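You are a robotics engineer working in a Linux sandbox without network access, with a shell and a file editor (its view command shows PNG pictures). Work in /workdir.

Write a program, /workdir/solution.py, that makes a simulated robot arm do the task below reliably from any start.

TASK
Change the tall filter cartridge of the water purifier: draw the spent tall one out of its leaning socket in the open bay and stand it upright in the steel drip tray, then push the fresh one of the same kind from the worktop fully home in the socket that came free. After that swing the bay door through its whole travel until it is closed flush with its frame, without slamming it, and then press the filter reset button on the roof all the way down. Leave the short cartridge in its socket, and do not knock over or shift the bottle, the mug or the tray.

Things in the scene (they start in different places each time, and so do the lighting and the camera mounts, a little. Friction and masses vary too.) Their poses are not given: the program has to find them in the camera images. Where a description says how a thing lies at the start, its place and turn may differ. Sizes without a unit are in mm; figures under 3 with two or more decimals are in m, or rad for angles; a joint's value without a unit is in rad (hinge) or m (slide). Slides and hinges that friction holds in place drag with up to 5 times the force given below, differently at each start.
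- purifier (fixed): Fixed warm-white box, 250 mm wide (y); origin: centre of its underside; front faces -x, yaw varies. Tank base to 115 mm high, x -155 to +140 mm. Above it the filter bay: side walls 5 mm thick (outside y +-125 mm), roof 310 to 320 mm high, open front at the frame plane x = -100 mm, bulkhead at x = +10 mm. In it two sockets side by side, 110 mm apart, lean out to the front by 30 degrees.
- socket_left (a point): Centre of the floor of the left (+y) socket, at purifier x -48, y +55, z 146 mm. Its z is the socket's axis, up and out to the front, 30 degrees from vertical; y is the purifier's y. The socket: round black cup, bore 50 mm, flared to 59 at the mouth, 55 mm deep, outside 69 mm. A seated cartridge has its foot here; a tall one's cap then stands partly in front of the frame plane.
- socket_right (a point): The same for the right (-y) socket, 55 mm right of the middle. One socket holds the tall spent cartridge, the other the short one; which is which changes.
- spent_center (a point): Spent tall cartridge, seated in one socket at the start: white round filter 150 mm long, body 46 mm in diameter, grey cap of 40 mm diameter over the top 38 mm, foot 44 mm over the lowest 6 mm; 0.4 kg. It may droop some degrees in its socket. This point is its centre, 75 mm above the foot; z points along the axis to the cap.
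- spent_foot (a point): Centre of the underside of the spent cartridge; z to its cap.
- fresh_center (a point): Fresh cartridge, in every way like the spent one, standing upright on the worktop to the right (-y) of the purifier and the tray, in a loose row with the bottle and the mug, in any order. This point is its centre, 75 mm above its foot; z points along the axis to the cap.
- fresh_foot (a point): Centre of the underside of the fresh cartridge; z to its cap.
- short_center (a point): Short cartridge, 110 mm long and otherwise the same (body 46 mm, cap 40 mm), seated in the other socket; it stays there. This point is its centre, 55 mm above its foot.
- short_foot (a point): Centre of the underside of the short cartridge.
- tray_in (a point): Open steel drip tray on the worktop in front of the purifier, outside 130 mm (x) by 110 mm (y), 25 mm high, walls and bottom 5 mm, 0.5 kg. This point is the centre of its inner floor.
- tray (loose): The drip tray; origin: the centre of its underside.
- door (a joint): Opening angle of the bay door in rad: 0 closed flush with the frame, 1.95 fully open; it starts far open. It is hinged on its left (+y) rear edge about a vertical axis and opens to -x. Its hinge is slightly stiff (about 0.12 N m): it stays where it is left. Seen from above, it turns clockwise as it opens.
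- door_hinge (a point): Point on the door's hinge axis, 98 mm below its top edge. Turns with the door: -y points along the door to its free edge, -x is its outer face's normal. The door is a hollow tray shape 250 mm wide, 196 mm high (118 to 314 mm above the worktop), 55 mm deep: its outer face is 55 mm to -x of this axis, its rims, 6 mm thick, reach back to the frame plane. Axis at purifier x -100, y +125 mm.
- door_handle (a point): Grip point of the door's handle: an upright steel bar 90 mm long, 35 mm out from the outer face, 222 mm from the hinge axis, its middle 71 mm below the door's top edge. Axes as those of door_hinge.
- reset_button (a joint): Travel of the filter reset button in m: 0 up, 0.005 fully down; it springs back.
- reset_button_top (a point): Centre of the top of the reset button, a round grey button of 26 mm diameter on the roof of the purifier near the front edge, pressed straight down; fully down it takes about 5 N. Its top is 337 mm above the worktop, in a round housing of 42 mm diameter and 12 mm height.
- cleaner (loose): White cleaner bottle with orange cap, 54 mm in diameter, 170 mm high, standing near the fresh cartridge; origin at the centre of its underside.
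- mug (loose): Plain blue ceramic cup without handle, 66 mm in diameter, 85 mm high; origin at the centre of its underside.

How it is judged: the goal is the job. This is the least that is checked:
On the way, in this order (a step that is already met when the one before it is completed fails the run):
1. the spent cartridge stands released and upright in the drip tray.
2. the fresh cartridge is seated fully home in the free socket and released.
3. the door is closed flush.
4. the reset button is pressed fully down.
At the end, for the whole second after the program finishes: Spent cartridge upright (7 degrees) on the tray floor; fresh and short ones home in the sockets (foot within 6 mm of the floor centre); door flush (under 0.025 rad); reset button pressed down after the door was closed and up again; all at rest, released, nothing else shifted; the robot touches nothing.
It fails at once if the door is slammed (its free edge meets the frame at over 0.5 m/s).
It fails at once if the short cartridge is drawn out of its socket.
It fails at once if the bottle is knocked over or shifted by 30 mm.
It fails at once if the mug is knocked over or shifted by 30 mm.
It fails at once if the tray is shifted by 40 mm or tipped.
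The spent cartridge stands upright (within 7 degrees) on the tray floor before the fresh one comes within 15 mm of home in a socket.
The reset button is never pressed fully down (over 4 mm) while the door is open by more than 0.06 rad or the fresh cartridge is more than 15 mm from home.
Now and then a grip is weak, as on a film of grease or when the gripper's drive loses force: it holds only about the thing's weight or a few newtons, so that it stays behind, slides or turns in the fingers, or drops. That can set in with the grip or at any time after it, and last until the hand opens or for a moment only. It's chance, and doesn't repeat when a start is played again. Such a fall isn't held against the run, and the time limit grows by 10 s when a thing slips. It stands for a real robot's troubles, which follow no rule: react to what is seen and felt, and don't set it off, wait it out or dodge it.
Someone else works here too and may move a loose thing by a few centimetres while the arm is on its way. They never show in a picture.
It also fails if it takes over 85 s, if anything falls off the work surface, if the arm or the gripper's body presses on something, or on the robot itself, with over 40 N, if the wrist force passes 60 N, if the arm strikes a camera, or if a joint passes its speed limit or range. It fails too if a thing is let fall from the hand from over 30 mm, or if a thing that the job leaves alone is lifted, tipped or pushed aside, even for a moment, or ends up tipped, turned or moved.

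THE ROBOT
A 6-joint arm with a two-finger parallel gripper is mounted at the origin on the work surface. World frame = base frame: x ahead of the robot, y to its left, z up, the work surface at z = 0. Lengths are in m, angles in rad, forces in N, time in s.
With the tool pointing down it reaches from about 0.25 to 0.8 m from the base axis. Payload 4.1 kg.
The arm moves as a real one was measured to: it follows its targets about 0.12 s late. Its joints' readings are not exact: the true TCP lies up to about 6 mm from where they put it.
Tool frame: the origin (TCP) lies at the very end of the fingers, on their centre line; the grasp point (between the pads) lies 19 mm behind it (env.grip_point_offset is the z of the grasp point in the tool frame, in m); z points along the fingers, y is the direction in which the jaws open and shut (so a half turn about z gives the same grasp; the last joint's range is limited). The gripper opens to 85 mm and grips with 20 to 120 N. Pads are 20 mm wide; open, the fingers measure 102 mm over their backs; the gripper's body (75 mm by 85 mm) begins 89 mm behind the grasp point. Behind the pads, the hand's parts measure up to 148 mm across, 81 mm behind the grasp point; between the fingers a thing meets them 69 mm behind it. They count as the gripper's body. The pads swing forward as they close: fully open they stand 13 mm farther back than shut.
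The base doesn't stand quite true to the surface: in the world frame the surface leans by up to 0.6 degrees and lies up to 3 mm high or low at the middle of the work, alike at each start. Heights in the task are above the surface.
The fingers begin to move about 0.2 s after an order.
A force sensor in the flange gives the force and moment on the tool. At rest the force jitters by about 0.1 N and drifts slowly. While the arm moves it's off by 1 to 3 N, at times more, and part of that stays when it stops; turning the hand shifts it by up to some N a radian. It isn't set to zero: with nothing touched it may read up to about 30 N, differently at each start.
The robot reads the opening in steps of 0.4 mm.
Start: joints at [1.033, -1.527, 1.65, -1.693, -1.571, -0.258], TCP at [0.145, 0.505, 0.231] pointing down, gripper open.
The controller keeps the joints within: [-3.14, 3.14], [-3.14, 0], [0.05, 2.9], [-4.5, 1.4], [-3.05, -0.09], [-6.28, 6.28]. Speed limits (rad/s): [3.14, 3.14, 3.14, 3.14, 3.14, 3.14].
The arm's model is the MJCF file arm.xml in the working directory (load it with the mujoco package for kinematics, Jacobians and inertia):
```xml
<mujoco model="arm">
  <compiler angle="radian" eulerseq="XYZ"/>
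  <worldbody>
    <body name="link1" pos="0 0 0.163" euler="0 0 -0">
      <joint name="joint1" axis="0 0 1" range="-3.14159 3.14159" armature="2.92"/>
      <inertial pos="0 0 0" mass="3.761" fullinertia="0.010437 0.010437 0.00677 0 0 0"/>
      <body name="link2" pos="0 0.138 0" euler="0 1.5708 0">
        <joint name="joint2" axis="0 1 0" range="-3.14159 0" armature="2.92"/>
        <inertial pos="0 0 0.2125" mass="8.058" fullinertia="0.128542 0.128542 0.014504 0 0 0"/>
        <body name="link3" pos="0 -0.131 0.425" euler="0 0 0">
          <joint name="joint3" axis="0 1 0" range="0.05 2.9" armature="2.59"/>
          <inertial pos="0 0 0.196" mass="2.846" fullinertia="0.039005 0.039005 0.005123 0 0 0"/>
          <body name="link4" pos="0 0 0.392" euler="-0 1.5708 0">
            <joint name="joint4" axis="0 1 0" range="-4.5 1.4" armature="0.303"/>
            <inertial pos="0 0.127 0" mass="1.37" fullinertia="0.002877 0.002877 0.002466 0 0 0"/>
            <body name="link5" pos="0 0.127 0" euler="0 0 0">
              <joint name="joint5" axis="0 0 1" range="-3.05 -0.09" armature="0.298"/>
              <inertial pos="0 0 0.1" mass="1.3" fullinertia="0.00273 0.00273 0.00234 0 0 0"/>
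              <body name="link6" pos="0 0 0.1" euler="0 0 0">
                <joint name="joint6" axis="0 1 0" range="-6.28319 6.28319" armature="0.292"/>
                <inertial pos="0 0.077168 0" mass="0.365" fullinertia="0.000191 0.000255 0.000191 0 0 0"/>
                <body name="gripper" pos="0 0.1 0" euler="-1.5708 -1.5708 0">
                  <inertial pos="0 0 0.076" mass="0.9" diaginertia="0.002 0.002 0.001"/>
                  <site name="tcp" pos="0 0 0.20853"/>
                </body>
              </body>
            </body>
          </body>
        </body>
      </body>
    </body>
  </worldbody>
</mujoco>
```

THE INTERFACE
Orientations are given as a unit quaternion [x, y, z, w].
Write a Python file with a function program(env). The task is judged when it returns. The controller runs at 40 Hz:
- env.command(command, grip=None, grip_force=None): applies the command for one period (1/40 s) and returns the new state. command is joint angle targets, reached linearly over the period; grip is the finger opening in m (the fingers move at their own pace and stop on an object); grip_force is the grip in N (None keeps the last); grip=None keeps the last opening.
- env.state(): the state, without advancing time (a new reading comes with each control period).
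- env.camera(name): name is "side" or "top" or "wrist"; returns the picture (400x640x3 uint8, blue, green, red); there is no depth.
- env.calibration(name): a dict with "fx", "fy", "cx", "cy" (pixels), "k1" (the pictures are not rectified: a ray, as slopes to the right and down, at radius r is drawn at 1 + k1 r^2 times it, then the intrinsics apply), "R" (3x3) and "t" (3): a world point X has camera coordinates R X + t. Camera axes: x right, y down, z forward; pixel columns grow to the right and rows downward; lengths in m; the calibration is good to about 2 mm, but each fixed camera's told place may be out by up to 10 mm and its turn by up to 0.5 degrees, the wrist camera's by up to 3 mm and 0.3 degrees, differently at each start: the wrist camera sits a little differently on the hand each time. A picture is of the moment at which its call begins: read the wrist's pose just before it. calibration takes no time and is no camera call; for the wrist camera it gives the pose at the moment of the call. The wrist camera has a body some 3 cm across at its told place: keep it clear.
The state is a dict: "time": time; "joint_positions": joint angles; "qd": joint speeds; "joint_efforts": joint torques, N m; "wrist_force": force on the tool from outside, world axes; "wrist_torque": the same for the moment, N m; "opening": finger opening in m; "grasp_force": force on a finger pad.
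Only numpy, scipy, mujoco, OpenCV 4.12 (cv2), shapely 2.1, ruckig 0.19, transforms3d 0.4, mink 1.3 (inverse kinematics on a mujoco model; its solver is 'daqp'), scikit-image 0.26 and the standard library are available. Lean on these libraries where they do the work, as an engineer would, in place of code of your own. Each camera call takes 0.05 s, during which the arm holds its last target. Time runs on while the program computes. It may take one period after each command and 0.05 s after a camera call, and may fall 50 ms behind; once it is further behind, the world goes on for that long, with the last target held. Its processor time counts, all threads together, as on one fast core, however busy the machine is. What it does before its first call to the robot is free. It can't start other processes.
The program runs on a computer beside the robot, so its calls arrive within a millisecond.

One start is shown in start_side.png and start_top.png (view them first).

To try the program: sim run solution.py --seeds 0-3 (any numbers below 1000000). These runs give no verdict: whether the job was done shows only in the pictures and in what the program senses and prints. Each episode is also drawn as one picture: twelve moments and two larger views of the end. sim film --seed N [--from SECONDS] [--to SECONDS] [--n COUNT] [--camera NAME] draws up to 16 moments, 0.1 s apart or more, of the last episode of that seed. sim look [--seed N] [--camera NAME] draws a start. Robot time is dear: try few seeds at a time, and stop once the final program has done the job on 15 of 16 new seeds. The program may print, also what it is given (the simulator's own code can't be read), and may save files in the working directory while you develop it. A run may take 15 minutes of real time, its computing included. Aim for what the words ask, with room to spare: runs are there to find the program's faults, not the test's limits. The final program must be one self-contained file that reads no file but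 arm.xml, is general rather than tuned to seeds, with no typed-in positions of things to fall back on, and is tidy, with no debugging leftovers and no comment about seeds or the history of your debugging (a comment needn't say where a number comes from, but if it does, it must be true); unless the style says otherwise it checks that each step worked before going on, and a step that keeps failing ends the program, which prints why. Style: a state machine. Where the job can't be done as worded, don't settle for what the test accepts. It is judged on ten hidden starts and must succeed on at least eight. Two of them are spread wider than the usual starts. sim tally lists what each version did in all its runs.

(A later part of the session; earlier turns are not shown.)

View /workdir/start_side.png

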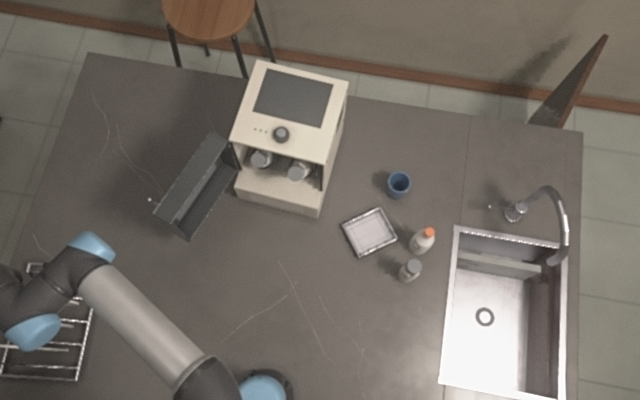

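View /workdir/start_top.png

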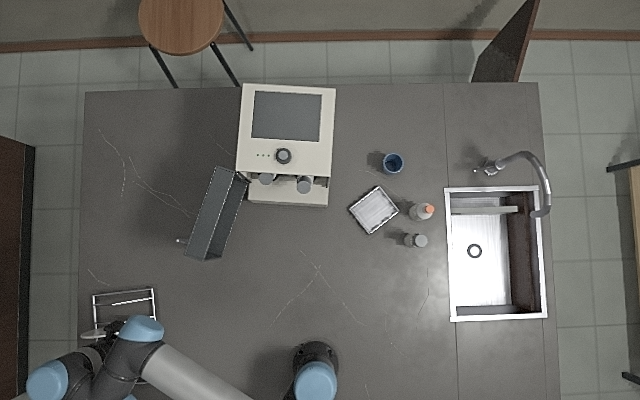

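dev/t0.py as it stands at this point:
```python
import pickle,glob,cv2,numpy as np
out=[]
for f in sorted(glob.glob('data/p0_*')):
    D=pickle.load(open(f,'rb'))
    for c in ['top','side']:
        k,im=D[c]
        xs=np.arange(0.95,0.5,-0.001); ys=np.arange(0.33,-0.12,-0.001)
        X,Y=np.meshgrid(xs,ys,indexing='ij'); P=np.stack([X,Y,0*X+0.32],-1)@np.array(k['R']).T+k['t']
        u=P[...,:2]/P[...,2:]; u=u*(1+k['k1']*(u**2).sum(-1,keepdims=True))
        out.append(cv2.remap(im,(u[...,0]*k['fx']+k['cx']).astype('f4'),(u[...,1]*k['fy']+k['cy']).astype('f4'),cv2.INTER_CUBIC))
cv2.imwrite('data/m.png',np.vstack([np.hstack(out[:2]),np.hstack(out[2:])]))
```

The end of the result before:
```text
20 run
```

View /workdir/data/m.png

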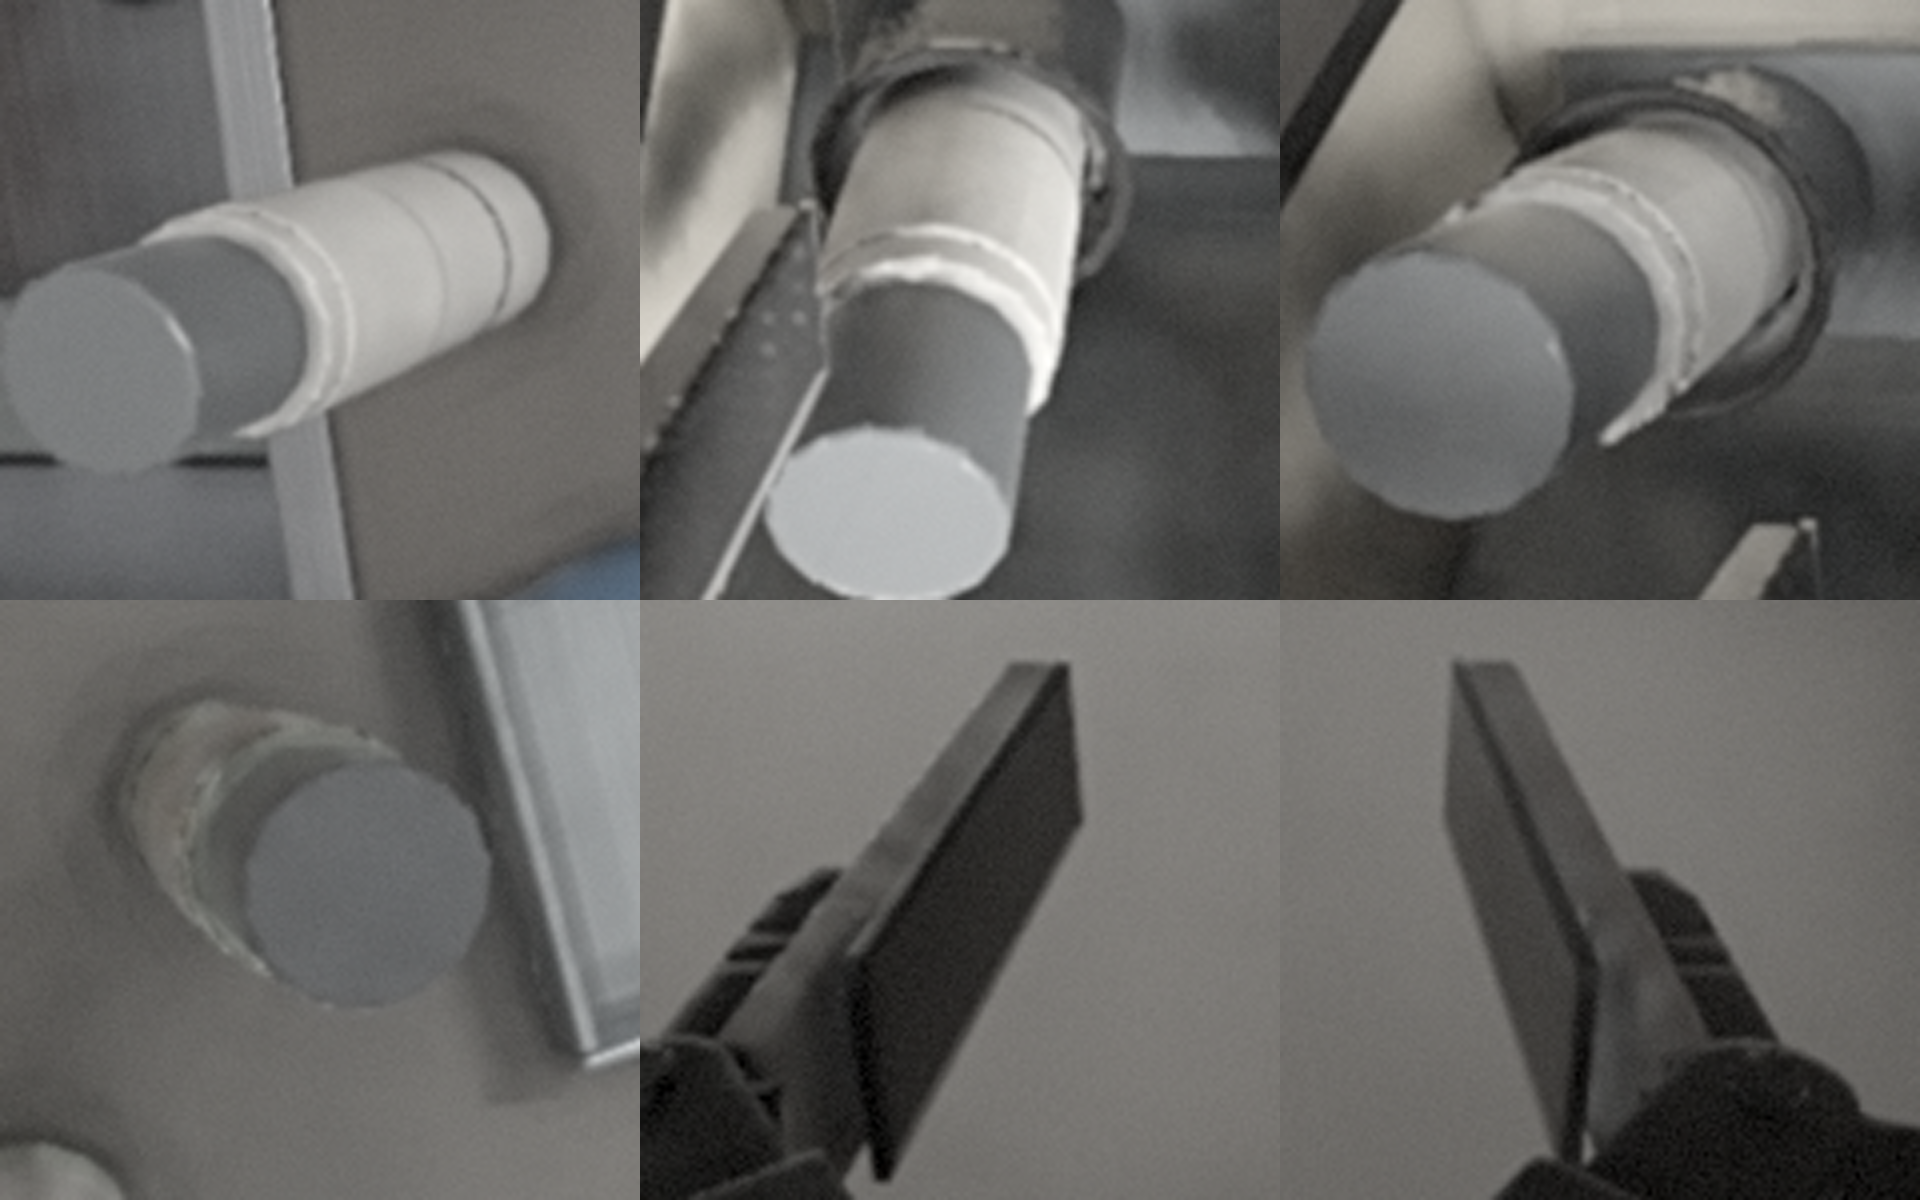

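```bash
cd /workdir; cat > dev/a_head.py <<'E'
"""Change the tall filter cartridge of the water purifier, close the bay door and press reset.

Things are found by fitting their outlines to the camera images: roughly with the two fixed
cameras, then closely with the wrist camera. The job itself is the state machine in class Job.
Lengths are in m, angles in rad, forces in N. A pose is a 4x4 matrix.
"""
from dataclasses import dataclass

import cv2
import mink
import mujoco
import numpy as np
import ruckig
import shapely
from scipy.optimize import least_squares
from scipy.spatial.transform import Rotation

cv2.setNumThreads(1)

PERIOD = 0.025
X, Y, Z = np.eye(3)

# Purifier, in its own frame.
HALF_WIDTH = 0.125
TANK_FRONT, TANK_TOP = -0.155, 0.115
FRAME_X, BACK_X = -0.100, 0.140
CEILING, ROOF = 0.310, 0.320
PANEL_X, PANEL_HALF_WIDTH = (-0.010, 0.120), 0.090    # dark panel on the roof
BUTTON_TOP = np.array([-0.055, 0.0, 0.337])
BUTTON_RADIUS, HOUSING_RADIUS, BUTTON_TRAVEL = 0.013, 0.021, 0.005
SOCKET_FLOOR = np.array([-0.048, 0.055, 0.146])
SOCKET_LEAN, SOCKET_DEPTH = np.radians(30), 0.055
HINGE = np.array([FRAME_X, HALF_WIDTH, 0.0])
DOOR_WIDTH, DOOR_DEPTH, DOOR_TOP, DOOR_BOTTOM = 0.250, 0.055, 0.314, 0.118

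# Loose things.
TALL, SHORT, CAP_LENGTH = 0.150, 0.110, 0.038
BODY_RADIUS, CAP_RADIUS = 0.023, 0.020
TRAY_HALF, TRAY_HEIGHT, TRAY_WALL = np.array([0.065, 0.055]), 0.025, 0.005
BOTTLE_RADIUS, BOTTLE_HEIGHT = 0.027, 0.170
MUG_RADIUS, MUG_HEIGHT = 0.033, 0.085

# Gripper.
FULLY_OPEN = 0.085
PAD_HALF_WIDTH, PAD_LENGTH = 0.011, 0.0375


# ---------------------------------------------------------------------------- geometry

def pose(position=(0, 0, 0), rotation=None):
    result = np.eye(4)
    result[:3, 3] = position
    if rotation is not None:
        result[:3, :3] = rotation
    return result


def turn(rotvec):
    return Rotation.from_rotvec(rotvec).as_matrix()


def nudge(params):
    """Pose from three shifts and a rotation vector."""
    return pose(params[:3], turn(params[3:6]))


def apply(frame, points):
    return np.asarray(points) @ frame[:3, :3].T + frame[:3, 3]


def shifted(frame, offset):
    return pose(frame[:3, 3] + offset, frame[:3, :3])


def dot(a, b):
    return (a * b).sum(-1, keepdims=True)


def unit(vector):
    return vector / np.maximum(np.sqrt(dot(vector, vector)), 1e-12)


def angle_between(a, b):
    return np.arccos(np.clip(unit(a) @ unit(b), -1, 1))


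def heading(angle):
    return np.stack([np.cos(angle), np.sin(angle), np.zeros_like(angle)], -1)


def grid(*axes):
    return np.stack(np.meshgrid(*axes, indexing="ij"), -1)


def socket_pose(purifier, side):
    """Floor of the left (side 1) or right (side -1) socket, with z along its axis."""
    return purifier @ pose(SOCKET_FLOOR * [1, side, 1], turn(-SOCKET_LEAN * Y))


def door_pose(purifier, angle):
    return purifier @ pose(HINGE, turn(-angle * Z))


@dataclass
class Cartridge:
    foot: np.ndarray
    axis: np.ndarray

    def at(self, height):
        return self.foot + height * self.axis

    def moved(self, frame):
        return Cartridge(apply(frame, self.foot), frame[:3, :3] @ self.axis)

    @property
    def tilt(self):
        return angle_between(self.axis, Z)

E
cat > dev/b_vision.py <<'E'

# ---------------------------------------------------------------------------- outlines
# An outline is an array of rows: point (3), tangent (3), signed, visible. Where "signed" is set,
# the image is brighter to the left of the tangent.

def outline(points, tangents, signed=False, visible=True):
    rows = np.empty(points.shape[:-1] + (8,), points.dtype)
    rows[..., :3], rows[..., 3:6], rows[..., 6], rows[..., 7] = points, tangents, signed, visible
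    return rows


def polyline(corners, spacing, signed=False):
    parts = []
    for start, end in zip(np.array(corners[:-1]), np.array(corners[1:])):
        count = max(3, int(np.linalg.norm(end - start) / spacing))
        share = np.linspace(0.08, 0.92, count)[:, None]
        parts.append(outline(start + share * (end - start), unit(end - start), signed))
    return np.vstack(parts)


def rectangle(x0, x1, half_width, z, spacing, signed=False):
    """Runs anticlockwise seen from above if x0 < x1."""
    corners = [(x0, -half_width, z), (x1, -half_width, z), (x1, half_width, z), (x0, half_width, z)]
    return polyline(corners + corners[:1], spacing, signed)


def placed(frame, rows):
    return outline(apply(frame, rows[..., :3]), rows[..., 3:6] @ frame[:3, :3].T,
                   rows[..., 6], rows[..., 7])


ROOF_OUTLINE = np.vstack([rectangle(FRAME_X, BACK_X, HALF_WIDTH, ROOF, 0.012, True),
                          rectangle(*PANEL_X[::-1], PANEL_HALF_WIDTH, ROOF, 0.012, True)])

FRONT_OUTLINE = np.vstack([
    polyline([(FRAME_X, HALF_WIDTH, CEILING), (FRAME_X, -HALF_WIDTH, CEILING)], 0.010, True),
    polyline([(FRAME_X, -HALF_WIDTH, ROOF), (0.0, -HALF_WIDTH, ROOF)], 0.008, True),
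    polyline([(0.0, HALF_WIDTH, ROOF), (FRAME_X, HALF_WIDTH, ROOF)], 0.008, True),
    polyline([(PANEL_X[0], -PANEL_HALF_WIDTH, ROOF), (PANEL_X[0], PANEL_HALF_WIDTH, ROOF)], 0.012, True),
    polyline([(FRAME_X, HALF_WIDTH, TANK_TOP), (TANK_FRONT, HALF_WIDTH, TANK_TOP),
              (TANK_FRONT, -HALF_WIDTH, TANK_TOP), (FRAME_X, -HALF_WIDTH, TANK_TOP)], 0.008),
    polyline([(TANK_FRONT, HALF_WIDTH, TANK_TOP), (TANK_FRONT, HALF_WIDTH, 0.0),
              (TANK_FRONT, -HALF_WIDTH, 0.0), (TANK_FRONT, -HALF_WIDTH, TANK_TOP)], 0.012)])

TRAY_OUTLINE = np.vstack([rectangle(-x, x, y, TRAY_HEIGHT, 0.012)
                          for x, y in (TRAY_HALF, TRAY_HALF - TRAY_WALL)])

DOOR_OUTLINE = np.vstack([
    polyline([(0, 0, DOOR_TOP), (-DOOR_DEPTH, 0, DOOR_TOP), (-DOOR_DEPTH, -DOOR_WIDTH, DOOR_TOP),
              (0, -DOOR_WIDTH, DOOR_TOP), (0, 0, DOOR_TOP)], 0.008)])


def cartridge_outline(foot, axis, eye, length=TALL, lowest=0.0):
    """Outline of cartridges (any leading shape) seen from eye, from the height 'lowest' up."""
    foot, axis = (v[..., None, :] for v in np.broadcast_arrays(foot, axis))
    along = dot(eye - foot, axis)
    radial = eye - foot - along * axis
    distance = np.sqrt(dot(radial, radial))
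    near = unit(radial)
    side = np.cross(axis, near)
    shoulder = length - CAP_LENGTH

    def ring(height, radius, angles, signed, visible):
        cos, sin = np.cos(angles)[:, None], np.sin(angles)[:, None]
        points = foot + height * axis + radius * (cos * near + sin * side)
        return outline(points, (cos * side - sin * near) * (signed or 1), bool(signed), visible)

    def flank(heights, radius, hand, signed):
        cos = np.minimum(radius / distance, 1)
        normal = cos * near + hand * np.sqrt(1 - cos ** 2) * side
        return outline(foot + heights[:, None] * axis + radius * normal, hand * axis, signed, aside)

    aside = (distance > 1.5 * BODY_RADIUS)[..., 0]
    front = np.linspace(-1.15, 1.15, 9)
    parts = [ring(length, CAP_RADIUS, np.arange(20) * np.pi / 10, 0, (along > length)[..., 0]),
             ring(shoulder, CAP_RADIUS, front, -1, aside)]
    for hand in (1, -1):
        parts.append(flank(np.linspace(shoulder + 0.010, length - 0.005, 3), CAP_RADIUS, hand, False))
        parts.append(flank(np.linspace(lowest + 0.010, shoulder - 0.006, 8), BODY_RADIUS, hand, True))
    if lowest == 0:
        parts.append(ring(0.004, BODY_RADIUS, front, 1, aside))
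    return np.concatenate(parts, -2)


def pad_setback(opening):
    """How far the pads stand behind the TCP at this opening."""
    return 0.013 * (opening / FULLY_OPEN) ** 2.7


def pad_outline(opening):
    """The borders of the pads' inner faces and their tips, in the tool frame."""
    tip, w = -pad_setback(opening), PAD_HALF_WIDTH
    return np.vstack([polyline([(w, y + np.sign(y) * 0.007, tip), (w, y, tip), (-w, y, tip),
                                (-w, y, tip - PAD_LENGTH)], 0.002) for y in (opening / 2, -opening / 2)])


# ---------------------------------------------------------------------------- vision

class View:
    """A picture with its camera. 'frame' is the camera's pose in the world."""

    def __init__(self, image, calibration, frame):
        self.image, self.frame = image, frame
        self.focal = np.array([calibration["fx"], calibration["fy"]])
        self.centre = np.array([calibration["cx"], calibration["cy"]])
        self.k1 = calibration["k1"]
        colour = image.astype(np.float32)
        self.grey = cv2.cvtColor(colour, cv2.COLOR_BGR2GRAY)
        self.layers = cv2.merge([cv2.GaussianBlur(self.grey, None, 0.7),
                                 cv2.GaussianBlur(2 * (colour[..., 0] - colour[..., 2]), None, 1.3)])
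        smooth = cv2.GaussianBlur(self.layers, None, 0.8)
        self.slopes = np.dstack([cv2.Sobel(smooth, -1, *order, scale=1 / 8) for order in ((1, 0), (0, 1))])
        self.clear = np.pad(np.ones((image.shape[0] - 8, image.shape[1] - 8), np.uint8), 4)

    @property
    def eye(self):
        return self.frame[:3, 3]

    def project(self, points):
        local = (points - self.eye) @ self.frame[:3, :3]
        slope = np.clip(local[..., :2] / np.maximum(local[..., 2:], 1e-3), -1.2, 1.2)
        return slope * (1 + self.k1 * dot(slope, slope)) * self.focal + self.centre

    def on_level(self, pixel, height):
        """Where the ray through a pixel meets the horizontal plane at this height."""
        slope = cv2.undistortPoints(np.array([[(pixel - self.centre) / self.focal]]), np.eye(3),
                                    np.array([self.k1, 0, 0, 0]))[0, 0]
        ray = self.frame[:3, :3] @ [*slope, 1]
        return self.eye + ray * (height - self.eye[2]) / ray[2]

    def hide(self, points):
        """Leave out the part of the picture that these points span."""
        hull = cv2.convexHull(self.project(points.reshape(-1, 3)).astype(np.int32))
        cv2.fillConvexPoly(self.clear, hull, 0)

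    @staticmethod
    def sample(layer, pixels):
        values = cv2.remap(layer, pixels.reshape(-1, pixels.shape[-2], 2).astype(np.float32),
                           None, cv2.INTER_LINEAR)
        return values.reshape(pixels.shape[:-1] + layer.shape[2:])

    def trace(self, rows):
        """Pixels of an outline, its left-hand normals there, and which of the pixels can be seen."""
        pixels = self.project(rows[..., :3])
        ahead = unit(self.project(rows[..., :3] + 1e-3 * rows[..., 3:6]) - pixels)
        return pixels, ahead[..., ::-1] * [1, -1], rows[..., 7] * self.sample(self.clear, pixels)

    def support(self, rows):
        """How well the picture's edges follow each outline, from 0 to 1."""
        pixels, normals, seen = self.trace(rows)
        slopes = self.sample(self.slopes, pixels)
        across = slopes[..., :2] * normals[..., :1] + slopes[..., 2:] * normals[..., 1:]
        along = slopes[..., :2] * normals[..., 1:] - slopes[..., 2:] * normals[..., :1]
        strength = np.maximum(contrast(across, rows[..., 6]) - 1.5 * contrast(along, 0), 0)
        return (seen * strength / (strength + 2)).sum(-1) / np.maximum(seen.sum(-1), 0.5 * rows.shape[-2])

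    def nearest_edges(self, rows, reach):
        """For each outline point: the best edge pixel across it, the normal, and a weight."""
        pixels, normals, seen = self.trace(rows)
        offsets = np.arange(-reach - 0.5, reach + 0.6, 0.5)
        profile = self.sample(self.layers, pixels[:, None] + offsets[:, None] * normals[:, None])
        strength = contrast(profile[:, 2:] - profile[:, :-2], rows[:, 6:7])
        offsets = offsets[1:-1]
        best = np.argmax(np.sqrt(strength) * np.exp(-0.5 * (offsets / reach) ** 2), 1).clip(1, len(offsets) - 2)
        before, peak, after = (strength[np.arange(len(rows)), best + i] for i in (-1, 0, 1))
        fine = np.clip(0.25 * (after - before) / np.maximum(2 * peak - before - after, 1e-3), -0.5, 0.5)
        weights = seen * np.clip((peak - 1) / 4, 0, 1)
        return pixels + (offsets[best] + fine)[:, None] * normals, normals, weights


def contrast(slope, signed):
    """Edge strength from the slopes of brightness and of colour."""
    brightness = np.where(signed, np.maximum(slope[..., 0], 0), slope[..., 0])
    return np.hypot(brightness, slope[..., 1])


def fit(views, model, spread, reaches=(6, 3, 2)):
    """Fit model(params, view) -> outline to the views; params start at 0, with this prior spread.

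    Returns the params and the share of the visible outline that lies on an edge.
    """
    spread = np.asarray(spread, float)
    params = np.zeros(len(spread))

    def misses(params, matches):
        return np.concatenate([dot(view.project(model(params, view)[:, :3]) - edges, normals)[:, 0]
                               for view, (edges, normals, _) in zip(views, matches)])

    for reach in reaches:
        matches = [view.nearest_edges(model(params, view), reach) for view in views]
        weights = np.concatenate([match[2] for match in matches])

        def residuals(scaled):
            miss = misses(scaled * spread, matches)
            return np.concatenate([weights * miss / np.sqrt(1 + (3 * miss / reach) ** 2), scaled])

        params = spread * least_squares(residuals, params / spread, max_nfev=8, xtol=1e-3, ftol=1e-3).x
    seen = np.concatenate([view.trace(model(params, view))[2] for view in views])
    on_edge = (np.abs(misses(params, matches)) < 1) * np.minimum(2 * weights, 1)
    return params, on_edge.sum() / max(seen.sum(), 0.4 * len(seen))


def fit_pose(views, rows, guess, spread, reaches=(6, 3, 2)):
    params, quality = fit(views, lambda p, _: placed(guess @ nudge(p), rows), spread, reaches)
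    return guess @ nudge(params), quality


def search_purifier(view):
    """Rough pose from a template of the roof: white, with the dark panel and the button."""
    step, half = 0.005, 40
    ground = grid(np.arange(0.2, 1.15, step), np.arange(-0.55, 0.55, step), [ROOF])[:, :, 0]
    plan = view.sample(view.grey, view.project(ground))
    offsets = grid(*[np.arange(-half, half + 1) * step] * 2, [0.0])[:, :, 0]
    best = (-np.inf, None)
    for yaw in np.radians(np.arange(-42, 43, 3)):
        x, y, _ = np.moveaxis(offsets @ turn(yaw * Z), -1, 0)
        white = (x > FRAME_X) & (x < BACK_X) & (abs(y) < HALF_WIDTH)
        white &= (x < PANEL_X[0]) | (x > PANEL_X[1]) | (abs(y) > PANEL_HALF_WIDTH)
        white &= np.hypot(x - BUTTON_TOP[0], y) > HOUSING_RADIUS
        used = (x > FRAME_X) & (x < BACK_X + 0.01) & (abs(y) < HALF_WIDTH + 0.02)
        template = ((white - white[used].mean()) * used).astype(np.float32)
        _, score, _, (j, i) = cv2.minMaxLoc(cv2.matchTemplate(plan, template, cv2.TM_CCORR))
        if score > best[0]:
            best = (score, pose(ground[i + half, j + half] * [1, 1, 0], turn(yaw * Z)))
    return best[1]


def align_camera(view, purifier):
    """Correct a fixed camera's pose so that it sees the roof where the purifier is known to be."""
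    rows, told = placed(purifier, ROOF_OUTLINE), view.frame
    seen, _ = fit_pose([view], ROOF_OUTLINE, purifier, [0.02, 0.02, 1e-4, 1e-4, 1e-4, 0.02], (10, 5, 2))
    pixels = view.project(placed(seen, ROOF_OUTLINE)[:, :3])
    spread = np.array([0.006] * 3 + [0.005] * 3)

    def residuals(scaled):
        view.frame = told @ nudge(scaled * spread)
        return np.concatenate([0.3 * (view.project(rows[:, :3]) - pixels).ravel(), scaled])

    view.frame = told @ nudge(least_squares(residuals, np.zeros(6)).x * spread)


def find_door(views, purifier, angles):
    """The door's opening angle, searched among these, and the quality of the fit."""
    rows = np.array([placed(door_pose(purifier, angle), DOOR_OUTLINE) for angle in angles])
    guess = angles[np.argmax(sum(view.support(rows) for view in views))]
    params, quality = fit(views, lambda p, _: placed(door_pose(purifier, guess + p[0]), DOOR_OUTLINE),
                          [0.05], (3, 2))
    return guess + params[0], quality


def find_coloured(view, hues, saturation, height):
    """Ground position of the biggest patch of a colour that could be a small thing of this height."""
    hsv = cv2.cvtColor(cv2.GaussianBlur(view.image, None, 0.8), cv2.COLOR_BGR2HSV)
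    mask = cv2.inRange(hsv, (hues[0], saturation, 35), (hues[1], 255, 255))
    _, _, stats, centres = cv2.connectedComponentsWithStats(mask)
    patches = []
    for area, centre in zip(stats[1:, cv2.CC_STAT_AREA], centres[1:]):
        point = view.on_level(centre, height)
        size = np.sqrt(area) * np.linalg.norm(point - view.eye) / view.focal[0]
        if 0.015 < size < 0.10:
            patches.append(point * [1, 1, 0])
    return patches


def tray_scores(view, ground, yaws):
    """Edge support for the tray's rim centred on each point of a level, square grid, at each yaw."""
    step = ground[1, 0, 0] - ground[0, 0, 0]
    margin = int(0.09 / step)
    axes = [ground[0, 0, i] + step * np.arange(-margin, ground.shape[i] + margin) for i in (0, 1)]
    points = grid(*axes, [ground[0, 0, 2] + TRAY_HEIGHT])[:, :, 0]
    pixels = view.project(points)
    plan, seen = view.sample(view.layers, pixels)[..., 0], view.sample(view.clear, pixels)
    dx, dy = (cv2.Sobel(plan, -1, *order, scale=1 / 8) for order in ((0, 1), (1, 0)))
    scores = []
    for yaw in yaws:
        along = abs(dx * np.cos(yaw) + dy * np.sin(yaw)), abs(dy * np.cos(yaw) - dx * np.sin(yaw))
        sides = []
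        for i in (0, 1):
            strength = np.maximum(along[i] - 1.5 * along[1 - i], 0)
            edge = np.where(seen, strength / (strength + 3), 0.15).astype(np.float32)
            for sign in (1, -1):
                ends = np.array([[sign, -0.9], [sign, 0.9]])[:, ::1 - 2 * i] * (TRAY_HALF - TRAY_WALL / 2)
                ends = ends @ turn(yaw * Z)[:2, :2].T / step + margin
                kernel = np.zeros((2 * margin + 1,) * 2, np.float32)
                cv2.line(kernel, *np.round(ends[:, ::-1]).astype(int), 1.0, 2)
                sides.append(cv2.matchTemplate(edge, kernel / kernel.sum(), cv2.TM_CCORR))
        scores.append(np.prod(np.maximum(sides, 1e-3), 0) ** 0.25)
    return np.array(scores)


def find_tray(views, ground, yaws, allowed=True):
    """The tray's pose, searched on a grid of ground points, and the quality of the fit."""
    scores = sum(tray_scores(view, ground, yaws) for view in views) * allowed
    k, i, j = np.unravel_index(scores.argmax(), scores.shape)
    return fit_pose(views, TRAY_OUTLINE, pose(ground[i, j], turn(yaws[k] * Z)),
                    [0.01, 0.01, 0.002, 0.003, 0.003, 0.1], (4, 2))


def cartridge_scores(views, feet, axes, **shape):
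    return sum(view.support(cartridge_outline(feet, axes, view.eye, **shape)) for view in views) / len(views)


def fit_cartridge(views, guess, spread, pivot=0.0, reaches=(5, 3, 2), **shape):
    """Refine a cartridge. spread: of the shift across and along the axis, and of the tilt about pivot."""
    basis = Rotation.align_vectors(guess.axis, Z)[0].as_matrix()

    def cartridge(params):
        axis = unit(basis @ [params[3], params[4], 1])
        return Cartridge(guess.at(pivot) + basis @ params[:3] - pivot * axis, axis)

    def model(params, view):
        candidate = cartridge(params)
        return cartridge_outline(candidate.foot, candidate.axis, view.eye, **shape)

    params, quality = fit(views, model, np.array(spread)[[0, 0, 1, 2, 2]], reaches)
    return cartridge(params), quality


def find_seated(views, socket, length):
    """A cartridge of this length in the socket, however it droops, and the quality of the fit."""
    tilts = grid(np.arange(-0.12, 0.05, 0.012), np.arange(-0.09, 0.095, 0.012), [1.0]).reshape(-1, 3)
    axes = unit(tilts) @ socket[:3, :3].T
    pivot = SOCKET_DEPTH / 2
    feet = apply(socket, pivot * Z) - pivot * axes
    shape = dict(length=length, lowest=SOCKET_DEPTH)
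    best = cartridge_scores(views, feet, axes, **shape).argmax()
    return fit_cartridge(views, Cartridge(feet[best], axes[best]), [0.001, 0.002, 0.05], pivot, **shape)

E
cat > dev/vis.py <<'E'
import pickle,glob,time
exec(open('dev/a_head.py').read()+open('dev/b_vision.py').read())
np.set_printoptions(precision=4,suppress=True,linewidth=170)
def mk(e):
    k=e[0]; return View(e[1],k,np.linalg.inv(pose(k['t'],np.array(k['R']))))
def draw(view,rowsl,s=2,crop=None):
    im=cv2.resize(view.image,None,fx=s,fy=s,interpolation=cv2.INTER_CUBIC)
    for rows,c in zip(rowsl,[(0,0,255),(0,255,0),(255,128,0),(0,255,255),(255,0,255)]*3):
        px,n,seen=view.trace(rows)
        for p,v in zip(px,seen):
            if v: cv2.circle(im,tuple(np.round((p+.5)*s-.5).astype(int)),1,c,-1)
    if crop: im=im[crop[1]*s:crop[3]*s,crop[0]*s:crop[2]*s]
    return im
def tile(ims,n):
    ims=list(ims)+[0*ims[0]]*(-len(ims)%n)
    cv2.imwrite('data/m.png',np.vstack([np.hstack(ims[i:i+n]) for i in range(0,len(ims),n)]))
def co(c,v,**k): return cartridge_outline(c.foot,c.axis,v.eye,**k)
E
cat > dev/t1.py <<'E'
exec(open('dev/vis.py').read())
ims=[]
for f in sorted(glob.glob('data/p1_*')):
    D=pickle.load(open(f,'rb')); top,side=mk(D['top']),mk(D['side'])
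    t=time.time(); P0=search_purifier(top); P0,q=fit_pose([top],ROOF_OUTLINE,P0,[.01,.01,.001,.001,.001,.05]); print(f,time.time()-t,P0[:3,3],q)
    for n in ['A','B','B2','A2']:
        v=mk(D[n]); t=time.time()
        P,q=fit_pose([v],FRONT_OUTLINE,P0,[.02,.02,.005,.005,.005,.02],(30,15,6,3,2))
        print(n,P[:3,3],Rotation.from_matrix(P[:3,:3]).as_rotvec(),socket_pose(P,1)[:3,3],round(q,2),round(time.time()-t,3))
        r=[placed(P,FRONT_OUTLINE)]
        for s in (1,-1):
            res=[find_seated([v],socket_pose(P,s),L) for L in (TALL,SHORT)]
            k=int(res[1][1]>res[0][1]); c=res[k][0]; l=c.moved(np.linalg.inv(socket_pose(P,s)))
            print('    ',s,[round(x[1],2) for x in res],l.foot,l.axis)
            r.append(co(c,v,length=(TALL,SHORT)[k],lowest=.055))
        if n in('A','A2') : ims.append(draw(v,r,2,(60,0,560,400)))
tile(ims[:4],2)
E
python dev/t1.py
```

View /workdir/data/m.png

```text
data/p1_77971.pkl 0.03778433799743652 [ 0.7072  0.0443 -0.    ] 1.0
A [0.7029 0.0431 0.0047] [ 0.0024  0.0095 -0.1252] [0.6635 0.1033 0.1512] 0.57 0.019
     1 [np.float64(0.46), np.float64(0.66)] [ 0.0011 -0.0001 -0.0006] [-0.0346 -0.0044  0.9994]
     -1 [np.float64(0.55), np.float64(0.47)] [ 0.0011  0.0003 -0.    ] [-0.0344 -0.0137  0.9993]
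B [0.7034 0.0425 0.0038] [-0.0025  0.0123 -0.1318] [0.6649 0.1036 0.1502] 0.58 0.024
     1 [np.float64(0.27), np.float64(0.52)] [ 0.0018  0.0001 -0.0012] [-0.0468 -0.0228  0.9986]
     -1 [np.float64(0.53), np.float64(0.48)] [ 0.0013  0.0007 -0.0008] [-0.0416 -0.0273  0.9988]
B2 [0.703  0.0476 0.006 ] [-0.0026  0.0088 -0.1238] [0.6634 0.1084 0.1522] 0.58 0.026
     1 [np.float64(0.55), np.float64(0.57)] [0.001  0.0013 0.    ] [-0.0379 -0.0833  0.9958]
     -1 [np.float64(0.41), np.float64(0.44)] [0.0007 0.0018 0.0004] [-0.0624 -0.0777  0.995 ]
A2 [0.7074 0.0407 0.0001] [-0.0006 -0.0011 -0.1265] [0.6666 0.1014 0.1461] 0.68 0.024
     1 [np.float64(0.37), np.float64(0.76)] [-0.0001 -0.0007  0.0007] [0.0138 0.0151 0.9998]
     -1 [np.float64(0.61), np.float64(0.35)] [ 0.     -0.0001  0.001 ] [ 0.0065 -0.0028  1.    ]
data/p1_81355.pkl 0.02562737464904785 [0.6977 0.0497 0.0003] 1.0
A [0.6915 0.0491 0.0044] [ 0.0024  0.0022 -0.0964] [0.6493 0.1081 0.1506] 0.6 0.022
     1 [np.float64(0.58), np.float64(0.57)] [ 0.0031  0.0014 -0.0003] [-0.1027 -0.0247  0.9944]
     -1 [np.float64(0.54), np.float64(0.38)] [ 0.0028 -0.0027  0.0004] [-0.0915  0.1007  0.9907]
B [0.6905 0.0482 0.0054] [-0.0001  0.0077 -0.1018] [0.6495 0.1078 0.1517] 0.63 0.025
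     1 [np.float64(0.63), np.float64(0.49)] [ 0.0036  0.0015 -0.0014] [-0.1226 -0.0436  0.9915]
     -1 [np.float64(0.19), np.float64(0.54)] [0.0012 0.0023 0.0003] [-0.0447 -0.0507  0.9977]
B2 [0.6935 0.0468 0.0022] [ 0.0101 -0.0019 -0.0982] [0.6507 0.1048 0.1487] 0.53 0.027
     1 [np.float64(0.53), np.float64(0.51)] [ 0.0035 -0.     -0.0005] [-0.1106  0.0046  0.9939]
     -1 [np.float64(0.21), np.float64(0.47)] [ 0.      0.0001 -0.0007] [-0.0031 -0.0006  1.    ]
A2 [ 0.6958  0.0438 -0.0004] [ 0.0006 -0.0025 -0.1075] [0.6536 0.1035 0.1455] 0.6 0.026
     1 [np.float64(0.46), np.float64(0.61)] [ 0.0036  0.0018 -0.0001] [-0.1335 -0.0291  0.9906]
     -1 [np.float64(0.26), np.float64(0.61)] [-0.0004  0.0005  0.0007] [ 0.0206 -0.0098  0.9997]
data/p1_97095.pkl 0.024887800216674805 [ 0.6914  0.1195 -0.0007] 0.9846153846153847
A [0.6981 0.106  0.0045] [-0.004   0.0104  0.1739] [0.6428 0.1525 0.1509] 0.54 0.024
     1 [np.float64(0.56), np.float64(0.6)] [ 0.0011 -0.0011  0.0004] [-0.0477  0.0433  0.9979]
     -1 [np.float64(0.36), np.float64(0.65)] [0.0002 0.0002 0.0003] [-0.0209 -0.0451  0.9988]
B [0.6979 0.1073 0.0066] [-0.0004  0.0051  0.1762] [0.6417 0.1532 0.1528] 0.59 0.024
     1 [np.float64(0.51), np.float64(0.47)] [ 0.0035  0.0007 -0.0002] [-0.1211 -0.0311  0.9922]
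     -1 [np.float64(0.32), np.float64(0.45)] [0.0005 0.0013 0.0001] [-0.0225 -0.0737  0.997 ]
B2 [0.6977 0.1127 0.0072] [0.001  0.0006 0.1747] [0.641  0.1584 0.1533] 0.54 0.025
     1 [np.float64(0.63), np.float64(0.54)] [ 0.0037  0.0017 -0.0001] [-0.1326 -0.0708  0.9886]
     -1 [np.float64(0.5), np.float64(0.49)] [ 0.0038 -0.0017  0.0003] [-0.1229  0.0715  0.9898]
A2 [ 0.704   0.1043 -0.0005] [ 0.0009 -0.      0.173 ] [0.6473 0.1501 0.1456] 0.61 0.022
     1 [np.float64(0.47), np.float64(0.51)] [ 0.0009 -0.0004  0.0003] [-0.0372  0.0101  0.9993]
     -1 [np.float64(0.25), np.float64(0.54)] [-0.0003  0.0005  0.0009] [ 0.0208 -0.0113  0.9997]
```

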